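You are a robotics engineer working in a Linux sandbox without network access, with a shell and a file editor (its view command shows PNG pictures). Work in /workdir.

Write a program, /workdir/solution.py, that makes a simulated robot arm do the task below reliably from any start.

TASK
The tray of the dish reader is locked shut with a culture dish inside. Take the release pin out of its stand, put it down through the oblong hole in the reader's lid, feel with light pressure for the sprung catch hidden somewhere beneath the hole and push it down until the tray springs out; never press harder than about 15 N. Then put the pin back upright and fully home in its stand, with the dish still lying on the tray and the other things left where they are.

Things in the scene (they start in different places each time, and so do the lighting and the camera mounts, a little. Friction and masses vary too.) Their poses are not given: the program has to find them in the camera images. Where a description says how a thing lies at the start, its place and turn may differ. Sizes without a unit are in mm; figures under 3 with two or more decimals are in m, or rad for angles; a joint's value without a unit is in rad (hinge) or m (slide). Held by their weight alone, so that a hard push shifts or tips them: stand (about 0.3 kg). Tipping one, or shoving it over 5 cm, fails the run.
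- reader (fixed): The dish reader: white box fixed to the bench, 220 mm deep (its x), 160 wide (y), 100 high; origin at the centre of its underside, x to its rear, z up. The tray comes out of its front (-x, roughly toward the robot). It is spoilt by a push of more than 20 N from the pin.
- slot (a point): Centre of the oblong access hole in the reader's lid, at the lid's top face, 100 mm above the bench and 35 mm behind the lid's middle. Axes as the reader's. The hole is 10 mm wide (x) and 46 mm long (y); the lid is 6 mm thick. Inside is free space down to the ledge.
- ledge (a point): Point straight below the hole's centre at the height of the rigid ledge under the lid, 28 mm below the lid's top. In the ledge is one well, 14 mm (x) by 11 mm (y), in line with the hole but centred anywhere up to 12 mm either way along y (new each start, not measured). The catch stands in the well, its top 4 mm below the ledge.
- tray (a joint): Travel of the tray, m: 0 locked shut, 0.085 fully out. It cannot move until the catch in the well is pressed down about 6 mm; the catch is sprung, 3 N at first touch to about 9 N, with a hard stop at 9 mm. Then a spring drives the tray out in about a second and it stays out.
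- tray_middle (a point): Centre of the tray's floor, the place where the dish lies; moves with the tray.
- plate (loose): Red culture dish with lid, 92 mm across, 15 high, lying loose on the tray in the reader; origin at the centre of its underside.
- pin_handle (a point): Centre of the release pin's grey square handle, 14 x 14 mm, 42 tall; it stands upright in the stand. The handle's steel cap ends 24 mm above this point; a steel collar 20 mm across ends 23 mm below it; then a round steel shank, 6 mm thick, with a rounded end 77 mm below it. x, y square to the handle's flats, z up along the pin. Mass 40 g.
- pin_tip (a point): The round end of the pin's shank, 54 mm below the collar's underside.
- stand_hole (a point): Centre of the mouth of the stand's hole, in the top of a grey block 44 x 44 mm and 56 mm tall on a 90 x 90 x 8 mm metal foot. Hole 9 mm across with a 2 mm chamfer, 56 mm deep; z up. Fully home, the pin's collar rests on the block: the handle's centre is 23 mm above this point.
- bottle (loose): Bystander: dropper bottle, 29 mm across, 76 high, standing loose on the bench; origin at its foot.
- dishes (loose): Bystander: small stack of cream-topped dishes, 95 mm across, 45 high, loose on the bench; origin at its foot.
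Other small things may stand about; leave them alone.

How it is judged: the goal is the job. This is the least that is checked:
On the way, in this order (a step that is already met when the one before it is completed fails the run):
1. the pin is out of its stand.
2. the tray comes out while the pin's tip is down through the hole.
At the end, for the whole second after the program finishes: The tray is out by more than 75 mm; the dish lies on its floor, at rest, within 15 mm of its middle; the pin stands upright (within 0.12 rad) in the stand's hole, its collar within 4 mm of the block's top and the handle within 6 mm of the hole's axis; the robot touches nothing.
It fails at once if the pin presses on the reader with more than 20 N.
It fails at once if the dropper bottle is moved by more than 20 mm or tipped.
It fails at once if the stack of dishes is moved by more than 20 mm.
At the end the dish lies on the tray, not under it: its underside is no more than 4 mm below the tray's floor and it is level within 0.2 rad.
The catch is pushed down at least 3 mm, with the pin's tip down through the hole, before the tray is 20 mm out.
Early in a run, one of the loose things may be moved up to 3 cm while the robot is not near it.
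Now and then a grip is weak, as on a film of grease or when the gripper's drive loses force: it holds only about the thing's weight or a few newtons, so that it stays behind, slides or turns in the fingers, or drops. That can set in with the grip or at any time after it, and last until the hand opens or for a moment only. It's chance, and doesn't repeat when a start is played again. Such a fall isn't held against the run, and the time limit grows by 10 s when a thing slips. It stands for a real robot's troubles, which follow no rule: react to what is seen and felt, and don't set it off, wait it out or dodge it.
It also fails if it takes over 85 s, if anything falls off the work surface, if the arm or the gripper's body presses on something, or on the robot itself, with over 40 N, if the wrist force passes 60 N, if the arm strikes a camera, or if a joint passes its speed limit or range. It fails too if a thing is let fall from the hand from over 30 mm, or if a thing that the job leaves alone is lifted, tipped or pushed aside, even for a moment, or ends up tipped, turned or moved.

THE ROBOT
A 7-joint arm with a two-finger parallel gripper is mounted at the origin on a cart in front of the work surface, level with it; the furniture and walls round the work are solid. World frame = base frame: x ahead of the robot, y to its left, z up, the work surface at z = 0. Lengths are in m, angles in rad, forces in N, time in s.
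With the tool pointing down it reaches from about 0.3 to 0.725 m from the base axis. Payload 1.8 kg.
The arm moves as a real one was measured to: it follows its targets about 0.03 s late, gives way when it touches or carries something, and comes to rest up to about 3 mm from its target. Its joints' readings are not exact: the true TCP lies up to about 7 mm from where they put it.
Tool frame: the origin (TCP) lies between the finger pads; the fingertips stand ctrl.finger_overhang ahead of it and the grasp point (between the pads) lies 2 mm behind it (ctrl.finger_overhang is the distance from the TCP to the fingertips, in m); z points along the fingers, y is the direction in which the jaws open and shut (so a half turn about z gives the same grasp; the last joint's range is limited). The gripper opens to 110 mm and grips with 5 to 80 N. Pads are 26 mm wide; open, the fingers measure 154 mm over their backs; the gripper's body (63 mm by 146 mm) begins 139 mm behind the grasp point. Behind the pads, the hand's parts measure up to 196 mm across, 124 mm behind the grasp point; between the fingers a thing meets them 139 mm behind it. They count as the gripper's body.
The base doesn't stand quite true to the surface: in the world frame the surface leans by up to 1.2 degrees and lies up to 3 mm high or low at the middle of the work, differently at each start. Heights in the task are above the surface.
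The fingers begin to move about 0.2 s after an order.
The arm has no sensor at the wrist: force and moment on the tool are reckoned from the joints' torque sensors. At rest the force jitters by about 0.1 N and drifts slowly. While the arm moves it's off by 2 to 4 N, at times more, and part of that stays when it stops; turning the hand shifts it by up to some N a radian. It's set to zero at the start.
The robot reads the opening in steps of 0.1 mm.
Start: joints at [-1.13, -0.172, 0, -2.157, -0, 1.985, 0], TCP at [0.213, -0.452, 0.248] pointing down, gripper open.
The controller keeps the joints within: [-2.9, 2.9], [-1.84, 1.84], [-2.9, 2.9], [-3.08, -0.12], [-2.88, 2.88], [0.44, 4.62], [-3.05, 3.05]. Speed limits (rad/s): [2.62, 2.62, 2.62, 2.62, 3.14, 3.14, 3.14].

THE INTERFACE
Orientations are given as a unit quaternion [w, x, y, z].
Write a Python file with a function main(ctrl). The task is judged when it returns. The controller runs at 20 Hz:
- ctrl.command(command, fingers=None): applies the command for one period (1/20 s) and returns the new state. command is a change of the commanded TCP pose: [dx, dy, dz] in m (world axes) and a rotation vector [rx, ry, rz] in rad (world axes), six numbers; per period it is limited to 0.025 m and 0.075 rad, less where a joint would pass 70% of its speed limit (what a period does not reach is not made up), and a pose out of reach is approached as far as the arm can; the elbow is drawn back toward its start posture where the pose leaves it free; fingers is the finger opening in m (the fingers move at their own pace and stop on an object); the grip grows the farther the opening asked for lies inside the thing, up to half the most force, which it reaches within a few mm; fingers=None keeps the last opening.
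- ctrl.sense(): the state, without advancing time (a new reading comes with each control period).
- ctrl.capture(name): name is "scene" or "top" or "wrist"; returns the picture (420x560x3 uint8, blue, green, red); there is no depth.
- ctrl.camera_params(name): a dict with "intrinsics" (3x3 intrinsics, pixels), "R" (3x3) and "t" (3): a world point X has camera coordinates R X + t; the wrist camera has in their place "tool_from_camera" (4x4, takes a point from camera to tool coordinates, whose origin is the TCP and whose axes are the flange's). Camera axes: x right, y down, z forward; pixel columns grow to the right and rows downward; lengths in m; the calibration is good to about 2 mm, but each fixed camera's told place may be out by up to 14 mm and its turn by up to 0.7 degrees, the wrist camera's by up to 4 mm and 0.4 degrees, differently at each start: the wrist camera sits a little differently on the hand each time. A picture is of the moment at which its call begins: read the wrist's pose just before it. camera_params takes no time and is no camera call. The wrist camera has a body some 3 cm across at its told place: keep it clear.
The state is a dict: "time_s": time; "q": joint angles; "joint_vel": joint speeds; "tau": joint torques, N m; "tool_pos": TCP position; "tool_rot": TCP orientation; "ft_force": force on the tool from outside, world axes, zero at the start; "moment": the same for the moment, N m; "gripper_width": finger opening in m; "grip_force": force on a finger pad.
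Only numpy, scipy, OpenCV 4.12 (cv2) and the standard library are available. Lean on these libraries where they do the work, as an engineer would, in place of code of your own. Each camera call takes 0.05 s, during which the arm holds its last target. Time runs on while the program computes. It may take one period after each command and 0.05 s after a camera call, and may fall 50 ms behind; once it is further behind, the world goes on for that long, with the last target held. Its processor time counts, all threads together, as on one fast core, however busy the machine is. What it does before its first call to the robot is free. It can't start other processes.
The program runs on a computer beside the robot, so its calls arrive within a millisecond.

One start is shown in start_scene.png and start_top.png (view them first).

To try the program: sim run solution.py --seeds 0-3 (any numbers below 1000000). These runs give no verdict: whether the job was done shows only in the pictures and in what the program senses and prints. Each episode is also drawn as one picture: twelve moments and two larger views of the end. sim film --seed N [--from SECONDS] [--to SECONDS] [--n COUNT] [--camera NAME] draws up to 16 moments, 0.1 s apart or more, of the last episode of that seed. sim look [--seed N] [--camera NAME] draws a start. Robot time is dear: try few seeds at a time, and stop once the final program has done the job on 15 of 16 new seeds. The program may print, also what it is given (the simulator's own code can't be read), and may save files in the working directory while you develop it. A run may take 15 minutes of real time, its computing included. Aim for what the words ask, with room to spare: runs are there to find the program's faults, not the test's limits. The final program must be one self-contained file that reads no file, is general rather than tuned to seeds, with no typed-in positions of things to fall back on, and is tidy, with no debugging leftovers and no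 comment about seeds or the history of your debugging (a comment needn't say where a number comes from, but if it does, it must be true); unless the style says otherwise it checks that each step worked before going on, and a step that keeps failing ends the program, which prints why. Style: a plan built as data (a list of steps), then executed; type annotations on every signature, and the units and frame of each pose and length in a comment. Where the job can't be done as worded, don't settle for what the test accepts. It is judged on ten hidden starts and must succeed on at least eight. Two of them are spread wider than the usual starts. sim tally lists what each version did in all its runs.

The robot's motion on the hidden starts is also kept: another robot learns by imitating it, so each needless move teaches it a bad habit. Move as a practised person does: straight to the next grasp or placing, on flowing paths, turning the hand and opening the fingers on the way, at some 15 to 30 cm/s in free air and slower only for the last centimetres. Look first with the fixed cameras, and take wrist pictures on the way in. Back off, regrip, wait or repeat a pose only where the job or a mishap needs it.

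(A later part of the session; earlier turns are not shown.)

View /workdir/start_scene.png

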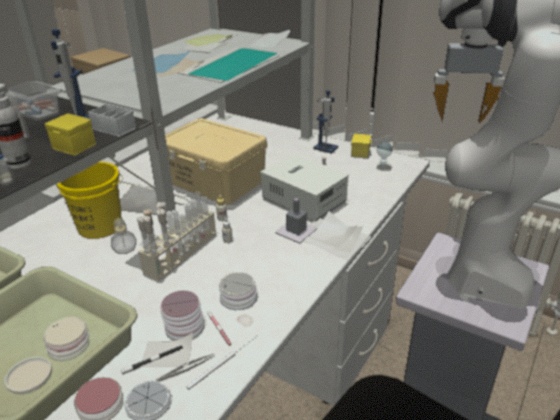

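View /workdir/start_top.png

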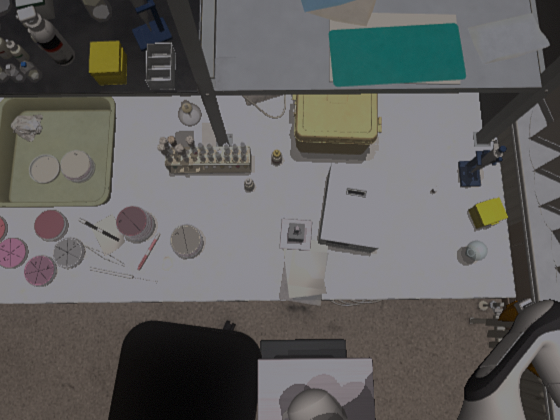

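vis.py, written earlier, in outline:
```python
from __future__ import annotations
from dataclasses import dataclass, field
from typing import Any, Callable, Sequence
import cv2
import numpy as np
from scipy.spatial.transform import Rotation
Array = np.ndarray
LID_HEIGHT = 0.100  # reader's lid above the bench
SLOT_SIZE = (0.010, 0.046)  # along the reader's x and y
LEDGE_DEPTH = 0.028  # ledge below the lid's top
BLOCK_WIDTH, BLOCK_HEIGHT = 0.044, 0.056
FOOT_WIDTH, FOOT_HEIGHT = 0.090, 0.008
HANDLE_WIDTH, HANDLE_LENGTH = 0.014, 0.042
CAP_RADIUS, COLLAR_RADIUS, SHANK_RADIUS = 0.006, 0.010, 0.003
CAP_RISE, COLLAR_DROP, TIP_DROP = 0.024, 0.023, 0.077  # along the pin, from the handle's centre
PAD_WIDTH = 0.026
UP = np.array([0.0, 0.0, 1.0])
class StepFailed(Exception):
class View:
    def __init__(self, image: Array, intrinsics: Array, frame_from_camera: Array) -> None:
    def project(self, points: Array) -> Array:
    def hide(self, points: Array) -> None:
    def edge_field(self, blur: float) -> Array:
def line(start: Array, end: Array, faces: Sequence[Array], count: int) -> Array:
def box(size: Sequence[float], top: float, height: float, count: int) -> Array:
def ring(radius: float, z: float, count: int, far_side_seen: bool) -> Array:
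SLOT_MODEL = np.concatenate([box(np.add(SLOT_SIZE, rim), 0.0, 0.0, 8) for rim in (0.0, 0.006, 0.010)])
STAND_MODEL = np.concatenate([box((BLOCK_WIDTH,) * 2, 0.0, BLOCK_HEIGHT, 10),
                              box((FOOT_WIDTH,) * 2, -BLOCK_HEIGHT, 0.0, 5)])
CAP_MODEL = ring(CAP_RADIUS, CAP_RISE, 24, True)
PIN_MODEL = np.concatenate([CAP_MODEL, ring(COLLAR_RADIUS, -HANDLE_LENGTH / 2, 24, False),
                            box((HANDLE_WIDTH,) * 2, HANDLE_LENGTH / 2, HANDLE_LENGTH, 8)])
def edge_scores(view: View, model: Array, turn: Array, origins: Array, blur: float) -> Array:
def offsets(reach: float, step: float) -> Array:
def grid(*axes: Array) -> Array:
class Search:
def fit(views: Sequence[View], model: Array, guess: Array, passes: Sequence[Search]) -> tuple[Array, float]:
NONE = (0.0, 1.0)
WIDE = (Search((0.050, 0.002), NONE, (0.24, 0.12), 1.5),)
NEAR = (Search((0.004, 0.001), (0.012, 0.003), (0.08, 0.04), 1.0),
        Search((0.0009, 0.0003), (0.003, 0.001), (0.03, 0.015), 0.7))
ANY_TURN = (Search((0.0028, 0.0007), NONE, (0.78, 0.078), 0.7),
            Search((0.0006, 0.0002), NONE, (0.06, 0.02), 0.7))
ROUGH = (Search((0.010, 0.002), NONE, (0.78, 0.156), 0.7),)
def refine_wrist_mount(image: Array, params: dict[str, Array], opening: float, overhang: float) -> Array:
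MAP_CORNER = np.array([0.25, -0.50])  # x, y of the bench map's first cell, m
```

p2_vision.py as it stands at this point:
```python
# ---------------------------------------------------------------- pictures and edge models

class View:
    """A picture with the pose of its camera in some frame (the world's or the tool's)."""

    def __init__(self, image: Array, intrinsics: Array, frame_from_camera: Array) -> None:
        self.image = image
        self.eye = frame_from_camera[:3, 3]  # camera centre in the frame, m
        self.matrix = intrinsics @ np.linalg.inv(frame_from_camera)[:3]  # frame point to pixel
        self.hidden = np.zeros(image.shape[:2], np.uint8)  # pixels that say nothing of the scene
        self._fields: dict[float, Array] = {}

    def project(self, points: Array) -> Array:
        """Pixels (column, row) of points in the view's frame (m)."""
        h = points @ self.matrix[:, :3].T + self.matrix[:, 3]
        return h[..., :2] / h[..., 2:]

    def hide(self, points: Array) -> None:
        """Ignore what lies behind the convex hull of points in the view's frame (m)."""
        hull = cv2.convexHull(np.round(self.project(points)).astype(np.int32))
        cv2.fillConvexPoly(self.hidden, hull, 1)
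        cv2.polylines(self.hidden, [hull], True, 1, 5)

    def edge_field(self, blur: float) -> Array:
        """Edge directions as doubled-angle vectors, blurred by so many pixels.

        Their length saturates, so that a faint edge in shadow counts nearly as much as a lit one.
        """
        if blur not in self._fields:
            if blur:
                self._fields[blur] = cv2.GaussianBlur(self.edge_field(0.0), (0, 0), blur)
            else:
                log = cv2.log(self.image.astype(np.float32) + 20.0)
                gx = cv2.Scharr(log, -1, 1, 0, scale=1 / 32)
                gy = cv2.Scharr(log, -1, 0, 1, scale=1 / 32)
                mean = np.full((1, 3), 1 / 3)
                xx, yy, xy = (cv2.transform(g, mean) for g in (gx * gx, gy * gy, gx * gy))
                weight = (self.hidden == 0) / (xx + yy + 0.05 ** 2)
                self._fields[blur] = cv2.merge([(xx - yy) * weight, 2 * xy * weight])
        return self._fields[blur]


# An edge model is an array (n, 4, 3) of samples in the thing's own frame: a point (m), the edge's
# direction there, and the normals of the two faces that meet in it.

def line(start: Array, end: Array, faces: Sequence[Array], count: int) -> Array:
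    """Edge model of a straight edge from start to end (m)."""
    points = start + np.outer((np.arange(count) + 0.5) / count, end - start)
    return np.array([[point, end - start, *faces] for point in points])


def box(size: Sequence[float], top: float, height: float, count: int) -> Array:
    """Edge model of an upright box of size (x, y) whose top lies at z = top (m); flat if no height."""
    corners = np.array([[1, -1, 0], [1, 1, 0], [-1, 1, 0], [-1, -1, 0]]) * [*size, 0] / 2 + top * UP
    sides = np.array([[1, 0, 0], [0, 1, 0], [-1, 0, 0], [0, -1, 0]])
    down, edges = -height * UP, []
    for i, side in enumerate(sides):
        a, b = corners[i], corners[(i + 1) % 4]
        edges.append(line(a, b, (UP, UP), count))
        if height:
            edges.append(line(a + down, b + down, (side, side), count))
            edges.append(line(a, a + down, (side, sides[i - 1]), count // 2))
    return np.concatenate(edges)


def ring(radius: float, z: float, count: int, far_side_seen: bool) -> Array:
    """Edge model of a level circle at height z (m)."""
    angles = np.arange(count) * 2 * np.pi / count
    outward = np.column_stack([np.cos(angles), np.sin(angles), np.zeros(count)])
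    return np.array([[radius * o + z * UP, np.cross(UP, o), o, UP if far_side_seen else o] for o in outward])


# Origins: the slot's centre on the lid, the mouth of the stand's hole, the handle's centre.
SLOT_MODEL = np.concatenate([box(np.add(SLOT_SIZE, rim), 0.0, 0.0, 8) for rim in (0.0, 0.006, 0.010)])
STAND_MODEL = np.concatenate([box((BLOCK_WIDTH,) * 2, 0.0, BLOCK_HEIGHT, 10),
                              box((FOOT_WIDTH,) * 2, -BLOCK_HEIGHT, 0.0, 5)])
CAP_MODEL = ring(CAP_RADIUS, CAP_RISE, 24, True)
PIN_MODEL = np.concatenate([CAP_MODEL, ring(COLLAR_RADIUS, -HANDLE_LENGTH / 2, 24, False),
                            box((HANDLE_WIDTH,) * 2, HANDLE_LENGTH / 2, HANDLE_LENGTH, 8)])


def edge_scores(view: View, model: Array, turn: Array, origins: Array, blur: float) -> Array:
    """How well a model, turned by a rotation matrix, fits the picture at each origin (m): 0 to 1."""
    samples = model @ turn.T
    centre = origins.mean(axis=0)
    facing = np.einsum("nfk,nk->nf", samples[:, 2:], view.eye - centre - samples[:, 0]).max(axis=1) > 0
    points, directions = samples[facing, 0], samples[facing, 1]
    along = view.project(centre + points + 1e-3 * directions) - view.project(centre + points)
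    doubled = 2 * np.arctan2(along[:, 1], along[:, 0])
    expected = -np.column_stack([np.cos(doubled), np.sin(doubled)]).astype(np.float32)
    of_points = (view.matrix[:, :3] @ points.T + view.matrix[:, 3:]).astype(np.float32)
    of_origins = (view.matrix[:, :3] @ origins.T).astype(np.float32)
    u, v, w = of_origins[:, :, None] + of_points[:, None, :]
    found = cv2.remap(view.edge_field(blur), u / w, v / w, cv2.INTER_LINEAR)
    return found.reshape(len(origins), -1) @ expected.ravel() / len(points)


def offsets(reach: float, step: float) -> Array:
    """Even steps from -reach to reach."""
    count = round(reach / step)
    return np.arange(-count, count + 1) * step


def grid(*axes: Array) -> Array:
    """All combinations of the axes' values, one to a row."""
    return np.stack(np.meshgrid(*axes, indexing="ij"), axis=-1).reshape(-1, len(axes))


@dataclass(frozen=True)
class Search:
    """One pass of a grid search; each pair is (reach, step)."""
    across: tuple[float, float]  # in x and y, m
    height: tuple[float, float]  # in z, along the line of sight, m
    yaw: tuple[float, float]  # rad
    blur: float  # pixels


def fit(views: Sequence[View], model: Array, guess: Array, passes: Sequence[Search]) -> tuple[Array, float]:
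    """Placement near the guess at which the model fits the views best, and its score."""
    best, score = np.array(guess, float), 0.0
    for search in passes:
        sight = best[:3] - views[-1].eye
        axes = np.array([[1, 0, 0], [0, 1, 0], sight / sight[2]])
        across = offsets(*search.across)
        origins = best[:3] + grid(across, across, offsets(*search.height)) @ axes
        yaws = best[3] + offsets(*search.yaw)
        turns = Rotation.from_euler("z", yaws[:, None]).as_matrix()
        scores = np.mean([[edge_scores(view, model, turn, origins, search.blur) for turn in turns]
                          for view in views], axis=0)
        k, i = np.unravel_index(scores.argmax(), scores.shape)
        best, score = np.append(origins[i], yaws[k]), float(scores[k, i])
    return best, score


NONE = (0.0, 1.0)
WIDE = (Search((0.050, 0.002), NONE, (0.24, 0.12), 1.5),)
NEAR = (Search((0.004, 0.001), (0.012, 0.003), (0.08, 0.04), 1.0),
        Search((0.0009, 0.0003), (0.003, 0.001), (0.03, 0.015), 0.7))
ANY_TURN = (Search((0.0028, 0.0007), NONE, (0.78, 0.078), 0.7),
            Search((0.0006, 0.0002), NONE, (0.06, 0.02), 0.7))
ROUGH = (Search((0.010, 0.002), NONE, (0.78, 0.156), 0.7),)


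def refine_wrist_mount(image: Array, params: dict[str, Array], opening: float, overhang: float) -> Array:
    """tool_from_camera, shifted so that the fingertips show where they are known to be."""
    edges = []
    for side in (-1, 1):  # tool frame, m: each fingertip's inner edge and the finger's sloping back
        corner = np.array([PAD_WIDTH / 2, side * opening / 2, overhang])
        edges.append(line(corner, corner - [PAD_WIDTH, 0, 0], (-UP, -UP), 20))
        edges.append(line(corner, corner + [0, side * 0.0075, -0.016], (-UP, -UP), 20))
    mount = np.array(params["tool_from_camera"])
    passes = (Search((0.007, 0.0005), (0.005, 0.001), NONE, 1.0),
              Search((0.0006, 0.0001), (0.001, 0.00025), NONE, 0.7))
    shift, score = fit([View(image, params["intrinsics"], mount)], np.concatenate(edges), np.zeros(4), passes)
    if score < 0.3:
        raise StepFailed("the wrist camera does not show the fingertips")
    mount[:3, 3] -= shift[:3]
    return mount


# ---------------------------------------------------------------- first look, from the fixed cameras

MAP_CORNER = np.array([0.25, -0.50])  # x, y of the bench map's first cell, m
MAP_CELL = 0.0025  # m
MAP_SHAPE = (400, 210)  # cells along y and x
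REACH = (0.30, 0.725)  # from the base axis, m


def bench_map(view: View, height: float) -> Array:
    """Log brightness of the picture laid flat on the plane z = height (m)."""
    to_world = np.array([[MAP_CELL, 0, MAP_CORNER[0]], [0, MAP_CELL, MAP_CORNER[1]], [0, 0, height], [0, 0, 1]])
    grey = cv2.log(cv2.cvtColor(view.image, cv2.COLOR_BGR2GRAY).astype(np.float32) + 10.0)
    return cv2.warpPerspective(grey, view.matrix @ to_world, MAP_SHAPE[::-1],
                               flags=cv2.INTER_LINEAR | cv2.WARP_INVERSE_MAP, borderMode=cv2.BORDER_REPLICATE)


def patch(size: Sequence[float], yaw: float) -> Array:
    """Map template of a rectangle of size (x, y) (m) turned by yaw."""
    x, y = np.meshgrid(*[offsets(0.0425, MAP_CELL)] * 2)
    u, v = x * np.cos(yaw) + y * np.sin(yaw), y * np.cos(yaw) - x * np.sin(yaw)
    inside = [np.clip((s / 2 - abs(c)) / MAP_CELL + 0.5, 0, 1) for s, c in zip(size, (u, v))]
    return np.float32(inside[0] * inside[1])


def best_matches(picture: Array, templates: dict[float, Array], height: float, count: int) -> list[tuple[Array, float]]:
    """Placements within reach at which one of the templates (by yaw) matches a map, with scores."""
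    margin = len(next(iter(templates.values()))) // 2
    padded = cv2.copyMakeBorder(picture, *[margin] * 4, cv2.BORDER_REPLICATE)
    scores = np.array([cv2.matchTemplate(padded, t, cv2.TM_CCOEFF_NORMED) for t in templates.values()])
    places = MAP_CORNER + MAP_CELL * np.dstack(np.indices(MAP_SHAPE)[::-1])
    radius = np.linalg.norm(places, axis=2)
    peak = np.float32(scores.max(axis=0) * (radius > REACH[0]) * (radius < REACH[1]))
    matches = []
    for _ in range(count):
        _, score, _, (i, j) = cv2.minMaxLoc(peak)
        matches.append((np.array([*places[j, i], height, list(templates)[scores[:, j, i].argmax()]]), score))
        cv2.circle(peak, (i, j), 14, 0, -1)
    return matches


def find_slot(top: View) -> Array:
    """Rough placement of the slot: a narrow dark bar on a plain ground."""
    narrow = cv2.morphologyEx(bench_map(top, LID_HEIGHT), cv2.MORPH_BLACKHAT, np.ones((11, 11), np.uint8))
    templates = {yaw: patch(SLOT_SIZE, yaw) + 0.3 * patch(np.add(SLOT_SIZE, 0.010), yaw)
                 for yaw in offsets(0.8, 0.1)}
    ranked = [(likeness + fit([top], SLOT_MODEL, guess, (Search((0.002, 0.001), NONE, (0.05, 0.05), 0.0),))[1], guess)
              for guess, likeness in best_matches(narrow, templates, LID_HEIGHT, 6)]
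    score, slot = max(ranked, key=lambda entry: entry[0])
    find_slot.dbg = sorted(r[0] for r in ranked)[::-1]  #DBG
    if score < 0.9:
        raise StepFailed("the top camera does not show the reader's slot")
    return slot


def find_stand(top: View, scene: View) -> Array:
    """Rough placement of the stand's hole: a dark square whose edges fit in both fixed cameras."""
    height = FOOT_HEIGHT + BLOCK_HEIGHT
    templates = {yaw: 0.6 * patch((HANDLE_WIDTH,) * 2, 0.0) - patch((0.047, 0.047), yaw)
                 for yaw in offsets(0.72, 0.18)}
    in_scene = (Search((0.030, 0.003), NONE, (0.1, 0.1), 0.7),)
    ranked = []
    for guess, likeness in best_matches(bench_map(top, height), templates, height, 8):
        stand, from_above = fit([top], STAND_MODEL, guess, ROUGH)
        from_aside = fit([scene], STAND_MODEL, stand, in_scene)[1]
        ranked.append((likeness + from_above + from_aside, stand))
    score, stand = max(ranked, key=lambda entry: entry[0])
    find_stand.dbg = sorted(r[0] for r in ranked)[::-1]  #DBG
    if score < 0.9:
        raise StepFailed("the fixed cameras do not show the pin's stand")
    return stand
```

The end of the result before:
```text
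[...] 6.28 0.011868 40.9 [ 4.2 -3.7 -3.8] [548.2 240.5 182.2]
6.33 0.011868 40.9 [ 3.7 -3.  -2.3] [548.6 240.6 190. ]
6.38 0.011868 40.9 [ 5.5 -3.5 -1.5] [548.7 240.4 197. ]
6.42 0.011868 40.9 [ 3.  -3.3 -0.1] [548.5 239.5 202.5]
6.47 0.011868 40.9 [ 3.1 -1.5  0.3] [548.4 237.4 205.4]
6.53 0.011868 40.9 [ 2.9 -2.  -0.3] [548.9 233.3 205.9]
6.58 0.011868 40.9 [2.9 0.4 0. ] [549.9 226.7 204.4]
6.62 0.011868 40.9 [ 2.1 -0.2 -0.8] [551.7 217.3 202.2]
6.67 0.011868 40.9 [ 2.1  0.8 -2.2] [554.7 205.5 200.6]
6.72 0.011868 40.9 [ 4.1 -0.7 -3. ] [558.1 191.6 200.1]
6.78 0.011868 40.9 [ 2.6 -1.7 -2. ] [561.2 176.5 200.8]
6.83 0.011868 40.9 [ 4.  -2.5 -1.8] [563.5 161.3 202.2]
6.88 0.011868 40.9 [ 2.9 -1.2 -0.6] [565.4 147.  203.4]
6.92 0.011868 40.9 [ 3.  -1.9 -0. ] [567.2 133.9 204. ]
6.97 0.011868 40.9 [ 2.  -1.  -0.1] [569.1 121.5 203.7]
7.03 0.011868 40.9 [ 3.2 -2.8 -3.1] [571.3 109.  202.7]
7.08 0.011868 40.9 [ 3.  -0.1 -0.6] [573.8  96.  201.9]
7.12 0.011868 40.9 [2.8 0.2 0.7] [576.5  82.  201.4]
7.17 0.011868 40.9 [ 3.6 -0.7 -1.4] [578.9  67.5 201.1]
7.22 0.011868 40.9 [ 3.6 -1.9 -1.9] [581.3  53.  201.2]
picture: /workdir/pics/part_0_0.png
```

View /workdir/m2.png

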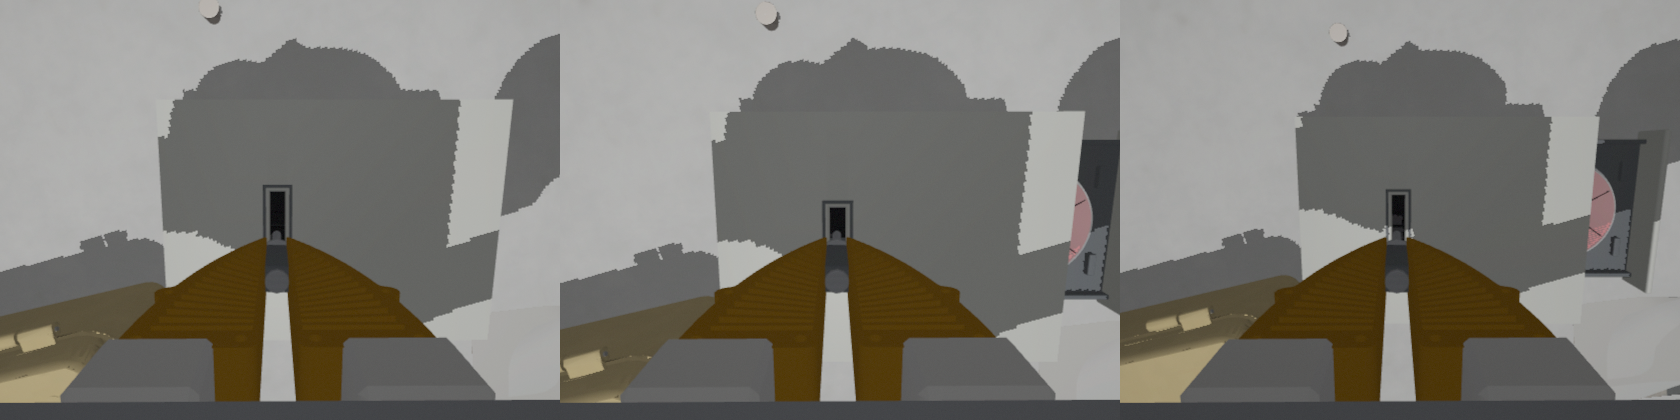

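```bash
cd /workdir; cat > p2b_pin.py <<'E'
# ---------------------------------------------------------------- the pin, at any attitude

@dataclass(frozen=True)
class PinPose:
    """Pose of the pin in some frame."""
    centre: Array  # of the handle, m
    turn: Rotation  # the pin's z points from its tip to its cap; its y is the direction it is gripped in

    @property
    def pointing(self) -> Array:
        """Unit vector from the cap toward the tip."""
        return self.turn.apply(-UP)

    @property
    def tip(self) -> Array:
        """Position of the tip, m."""
        return self.centre + TIP_DROP * self.pointing


def whole_pin_model(sight: Array) -> Array:
    """Edge model of the pin with the outline of its shank as seen along sight (pin frame)."""
    across = np.cross(UP, sight)
    across /= np.linalg.norm(across)
    onward = np.cross(across, sight) / np.linalg.norm(sight)
    end = (SHANK_RADIUS - TIP_DROP) * UP
    sides = [line(end + r * across, -COLLAR_DROP * UP + r * across, (-sight, -sight), 12)
             for r in (-SHANK_RADIUS, SHANK_RADIUS)]
    tip = [[end + SHANK_RADIUS * (c * across + s * onward), c * onward - s * across, -sight, -sight]
           for c, s in zip(np.cos(TIP_ARC), np.sin(TIP_ARC))]
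    return np.concatenate([PIN_MODEL, *sides, tip])


def fit_pin(views: Sequence[View], origins: Array, turns: Rotation, blur: float) -> tuple[PinPose, float]:
    """The pin pose, out of all origins (m) and turns, that fits the views best, and its score."""
    centre = origins.mean(axis=0)
    scores = np.mean([[edge_scores(view, whole_pin_model((centre - view.eye) @ turn), turn, origins, blur)
                       for turn in turns.as_matrix()] for view in views], axis=0)
    k, i = np.unravel_index(scores.argmax(), scores.shape)
    return PinPose(origins[i], turns[k]), float(scores[k, i])


def fit_pin_in_plane(views: Sequence[View], guess: PinPose, passes: Sequence[Search]) -> tuple[PinPose, float]:
    """Refine a pin pose that can only slide across, and turn about, its gripping direction."""
    pin, score = guess, 0.0
    normal = guess.turn.apply([0.0, 1.0, 0.0])
    for search in passes:
        sight = pin.centre - views[-1].eye
        across = np.cross(normal, sight) / np.linalg.norm(np.cross(normal, sight))
        origins = pin.centre + grid(offsets(*search.across), offsets(*search.depth)) @ [across, np.cross(across, normal)]
        turns = pin.turn * Rotation.from_euler("y", offsets(*search.turn)[:, None])
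        pin, score = fit_pin(views, origins, turns, search.blur)
    return pin, score


TIP_ARC = np.linspace(0.3, np.pi - 0.3, 10)
HELD_NEAR = (Search((0.002, 0.0002), (0.004, 0.001), (0.05, 0.0125), 0.5),)
HELD_WIDE = (Search((0.016, 0.0005), (0.032, 0.002), (0.7, 0.05), 0.7), *HELD_NEAR)


E
sed -i 's/    height: tuple\[float, float\]  # in z, along the line of sight, m/    depth: tuple[float, float]  # along the line of sight, m/; s/    yaw: tuple\[float, float\]  # rad/    turn: tuple[float, float]  # rad/; s/search.height/search.depth/; s/search.yaw/search.turn/; s/# in x and y, m/# across the line of sight, m/' p2_vision.py
cat p1_head.py p2_vision.py p2b_pin.py > vis.py; cat > t2.py <<'E'
from vis import *
import pickle,time,sys
np.set_printoptions(precision=2,suppress=True)
log,pics,P=pickle.load(open(f'd/run_{sys.argv[1]}.pkl','rb'));W=P['wrist']
w=[p for p in pics if p[0]=='wrist'];mount=refine_wrist_mount(w[0][2],W,w[0][1]['gripper_width'],.017)
g=PinPose(np.zeros(3),Rotation.from_euler('x',np.pi))
for _,s,im in w[1:]:
    if s['gripper_width']>.02: continue
    v=View(im,W['intrinsics'],mount);h=s['gripper_width']/2
    for sd in(-1,1): v.hide(np.array([[x,sd*y,z] for x in(-.013,.013) for y,z in((h,.017),(h,-.09),(h+.012,-.008),(h+.035,-.09))]))
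    for ps in(HELD_NEAR,HELD_WIDE):
        t=time.time();p,sc=fit_pin_in_plane([v],g,ps);print(round(s['time_s'],1),p.centre*1e3,np.degrees(np.arcsin(p.pointing[0])).round(1),p.tip*1e3,round(sc,3),round(time.time()-t,3),end=' | ')
    print()
E
python3 t2.py 16a5d
```

```text
5.5 [-0.25  0.    2.02] -0.7 [-1.22  0.   79.02] 0.089 0.018 | 5.5 [-14.06   0.    20.6 ] -17.2 [-36.82   0.    94.16] 0.139 0.11 | 
7.9 [-0.89  0.    3.92] 0.0 [-0.89  0.   80.92] 0.229 0.01 | 7.9 [11.66  0.   21.67] -12.9 [-5.52  0.   96.73] 0.326 0.119 | 
8.5 [-0.89  0.    3.92] 0.0 [-0.89  0.   80.92] 0.188 0.015 | 8.5 [-3.32  0.   11.54] 0.7 [-2.36  0.   88.54] 0.199 0.123 | 
11.4 [-0.89  0.    3.92] 0.0 [-0.89  0.   80.92] 0.223 0.014 | 11.4 [12.32  0.   20.82] -12.9 [-4.86  0.   95.88] 0.366 0.121 | 
13.8 [-0.89  0.    3.92] 0.0 [-0.89  0.   80.92] 0.21 0.014 | 13.8 [14.06  0.   14.04] -12.9 [-3.12  0.   89.1 ] 0.331 0.12 | 
14.9 [-0.89  0.    3.92] 0.0 [-0.89  0.   80.92] 0.201 0.014 | 14.9 [15.49  0.    4.02] -12.9 [-1.69  0.   79.07] 0.253 0.118 |
```

```bash
cd /workdir; cat > t3.py <<'E'
from vis import *
import pickle,sys
log,pics,P=pickle.load(open(f'd/run_{sys.argv[1]}.pkl','rb'));W=P['wrist']
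w=[p for p in pics if p[0]=='wrist'];mount=refine_wrist_mount(w[0][2],W,w[0][1]['gripper_width'],.017)
g=PinPose(np.zeros(3),Rotation.from_euler('x',np.pi));o=[]
for _,s,im in (w[3],w[5],w[7]):
    v=View(im,W['intrinsics'],mount);h=s['gripper_width']/2
    for sd in(-1,1): v.hide(np.array([[x,sd*y,z] for x in(-.013,.013) for y,z in((h,.017),(h,-.09),(h+.012,-.008),(h+.035,-.09))]))
    im=cv2.convertScaleAbs(im,alpha=2);im[v.hidden>0,0]=160
    z=cv2.resize(im[215:305,250:304],None,fx=11,fy=11,interpolation=cv2.INTER_NEAREST)
    m=whole_pin_model(g.turn.inv().apply(-v.eye))@g.turn.as_matrix().T
    m=m[np.einsum("nfk,nk->nf", m[:, 2:], v.eye - m[:, 0]).max(axis=1) > 0]
    for u in v.project(m[:,0]): cv2.circle(z,tuple(((u-[250,215]+.5)*11).astype(int)),2,(0,0,255),-1)
    o.append(z)
cv2.imwrite('m.png',np.hstack(o))
E
python3 t3.py 16a5d
```

View /workdir/m.png

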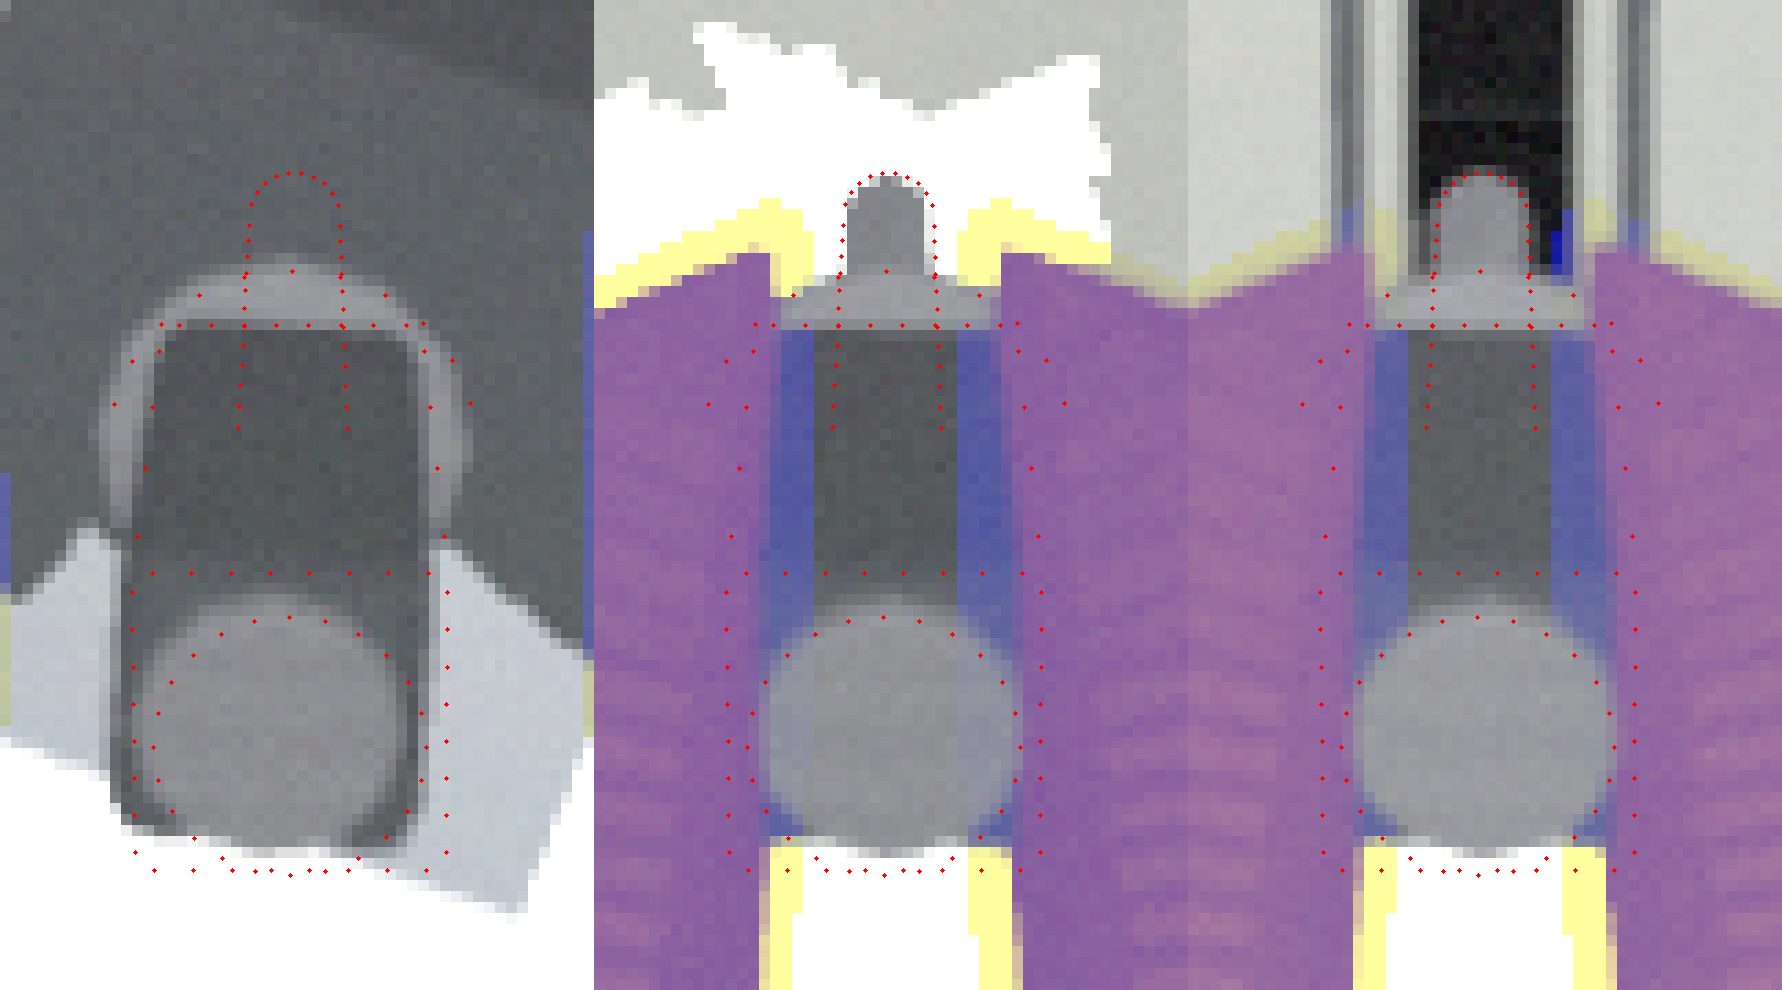

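```bash
cd /workdir; python3 - <<'E'
s=open('p2_vision.py').read()
s=s.replace('''CAP_MODEL = ring(CAP_RADIUS, CAP_RISE, 24, True)
PIN_MODEL = np.concatenate([CAP_MODEL, ring(COLLAR_RADIUS, -HANDLE_LENGTH / 2, 24, False),
                            box((HANDLE_WIDTH,) * 2, HANDLE_LENGTH / 2, HANDLE_LENGTH, 8)])
''','''PIN_MODEL = np.concatenate([ring(CAP_RADIUS, CAP_RISE, 40, True), ring(COLLAR_RADIUS, -0.0215, 40, False),
                            box((HANDLE_WIDTH,) * 2, HANDLE_LENGTH / 2, HANDLE_LENGTH - 0.001, 10)])
''').replace("expected.ravel() / len(points)","expected.ravel() / len(model)").replace("fits the picture at each origin (m): 0 to 1","fits the picture at each origin (m): at most 1")
open('p2_vision.py','w').write(s)
s=open('p2b_pin.py').read()
s=s.replace('''def whole_pin_model(sight: Array) -> Array:
    """Edge model of the pin with the outline of its shank as seen along sight (pin frame)."""''','''def whole_pin_model(sight: Array, held: bool) -> Array:
    """Edge model of the pin seen along sight (pin frame); if held, only what shows between the pads."""''')
s=s.replace("    return np.concatenate([PIN_MODEL, *sides, tip])","    model = np.concatenate([PIN_MODEL, *sides, tip])\n    return model[abs(model[:, 0, 1]) < 0.0055] if held else model")
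s=s.replace("turns: Rotation, blur: float)","turns: Rotation, blur: float, held: bool)").replace("@ turn), turn","@ turn, held), turn")
s=s.replace("passes: Sequence[Search]) -> tuple[PinPose","passes: Sequence[Search], held: bool) -> tuple[PinPose").replace("turns, search.blur)","turns, search.blur, held)").replace("(-sight, -sight), 12)","(-sight, -sight), 8)")
open('p2b_pin.py','w').write(s)
t=open('t2.py').read().replace("g,ps)","g,ps,True)").replace("    for sd in","    if 0:\n      for sd in");open('t2.py','w').write(t)
E
cat p1_head.py p2_vision.py p2b_pin.py > vis.py;python3 t2.py 16a5d
```

```text
5.5 [-0.7   0.    3.98] 0.0 [-0.7   0.   80.98] 0.337 0.016 | 5.5 [-1.43  0.    5.85] 0.0 [-1.43  0.   82.85] 0.339 0.087 | 
7.9 [-0.7   0.    3.98] 0.0 [-0.7   0.   80.98] 0.45 0.019 | 7.9 [-1.43  0.    5.85] 0.0 [-1.43  0.   82.85] 0.461 0.085 | 
8.5 [-0.7   0.    3.98] 0.0 [-0.7   0.   80.98] 0.409 0.019 | 8.5 [-1.74  0.    6.8 ] 0.0 [-1.74  0.   83.8 ] 0.422 0.084 | 
11.4 [-0.89  0.    3.92] 0.0 [-0.89  0.   80.92] 0.445 0.019 | 11.4 [-1.43  0.    5.85] 0.0 [-1.43  0.   82.85] 0.453 0.083 | 
13.8 [-0.89  0.    3.92] 0.0 [-0.89  0.   80.92] 0.436 0.019 | 13.8 [-1.11  0.    4.9 ] 0.0 [-1.11  0.   81.9 ] 0.443 0.083 | 
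14.9 [-0.89  0.    3.92] 0.0 [-0.89  0.   80.92] 0.415 0.018 | 14.9 [-1.43  0.    5.85] 0.0 [-1.43  0.   82.85] 0.424 0.083 |
```

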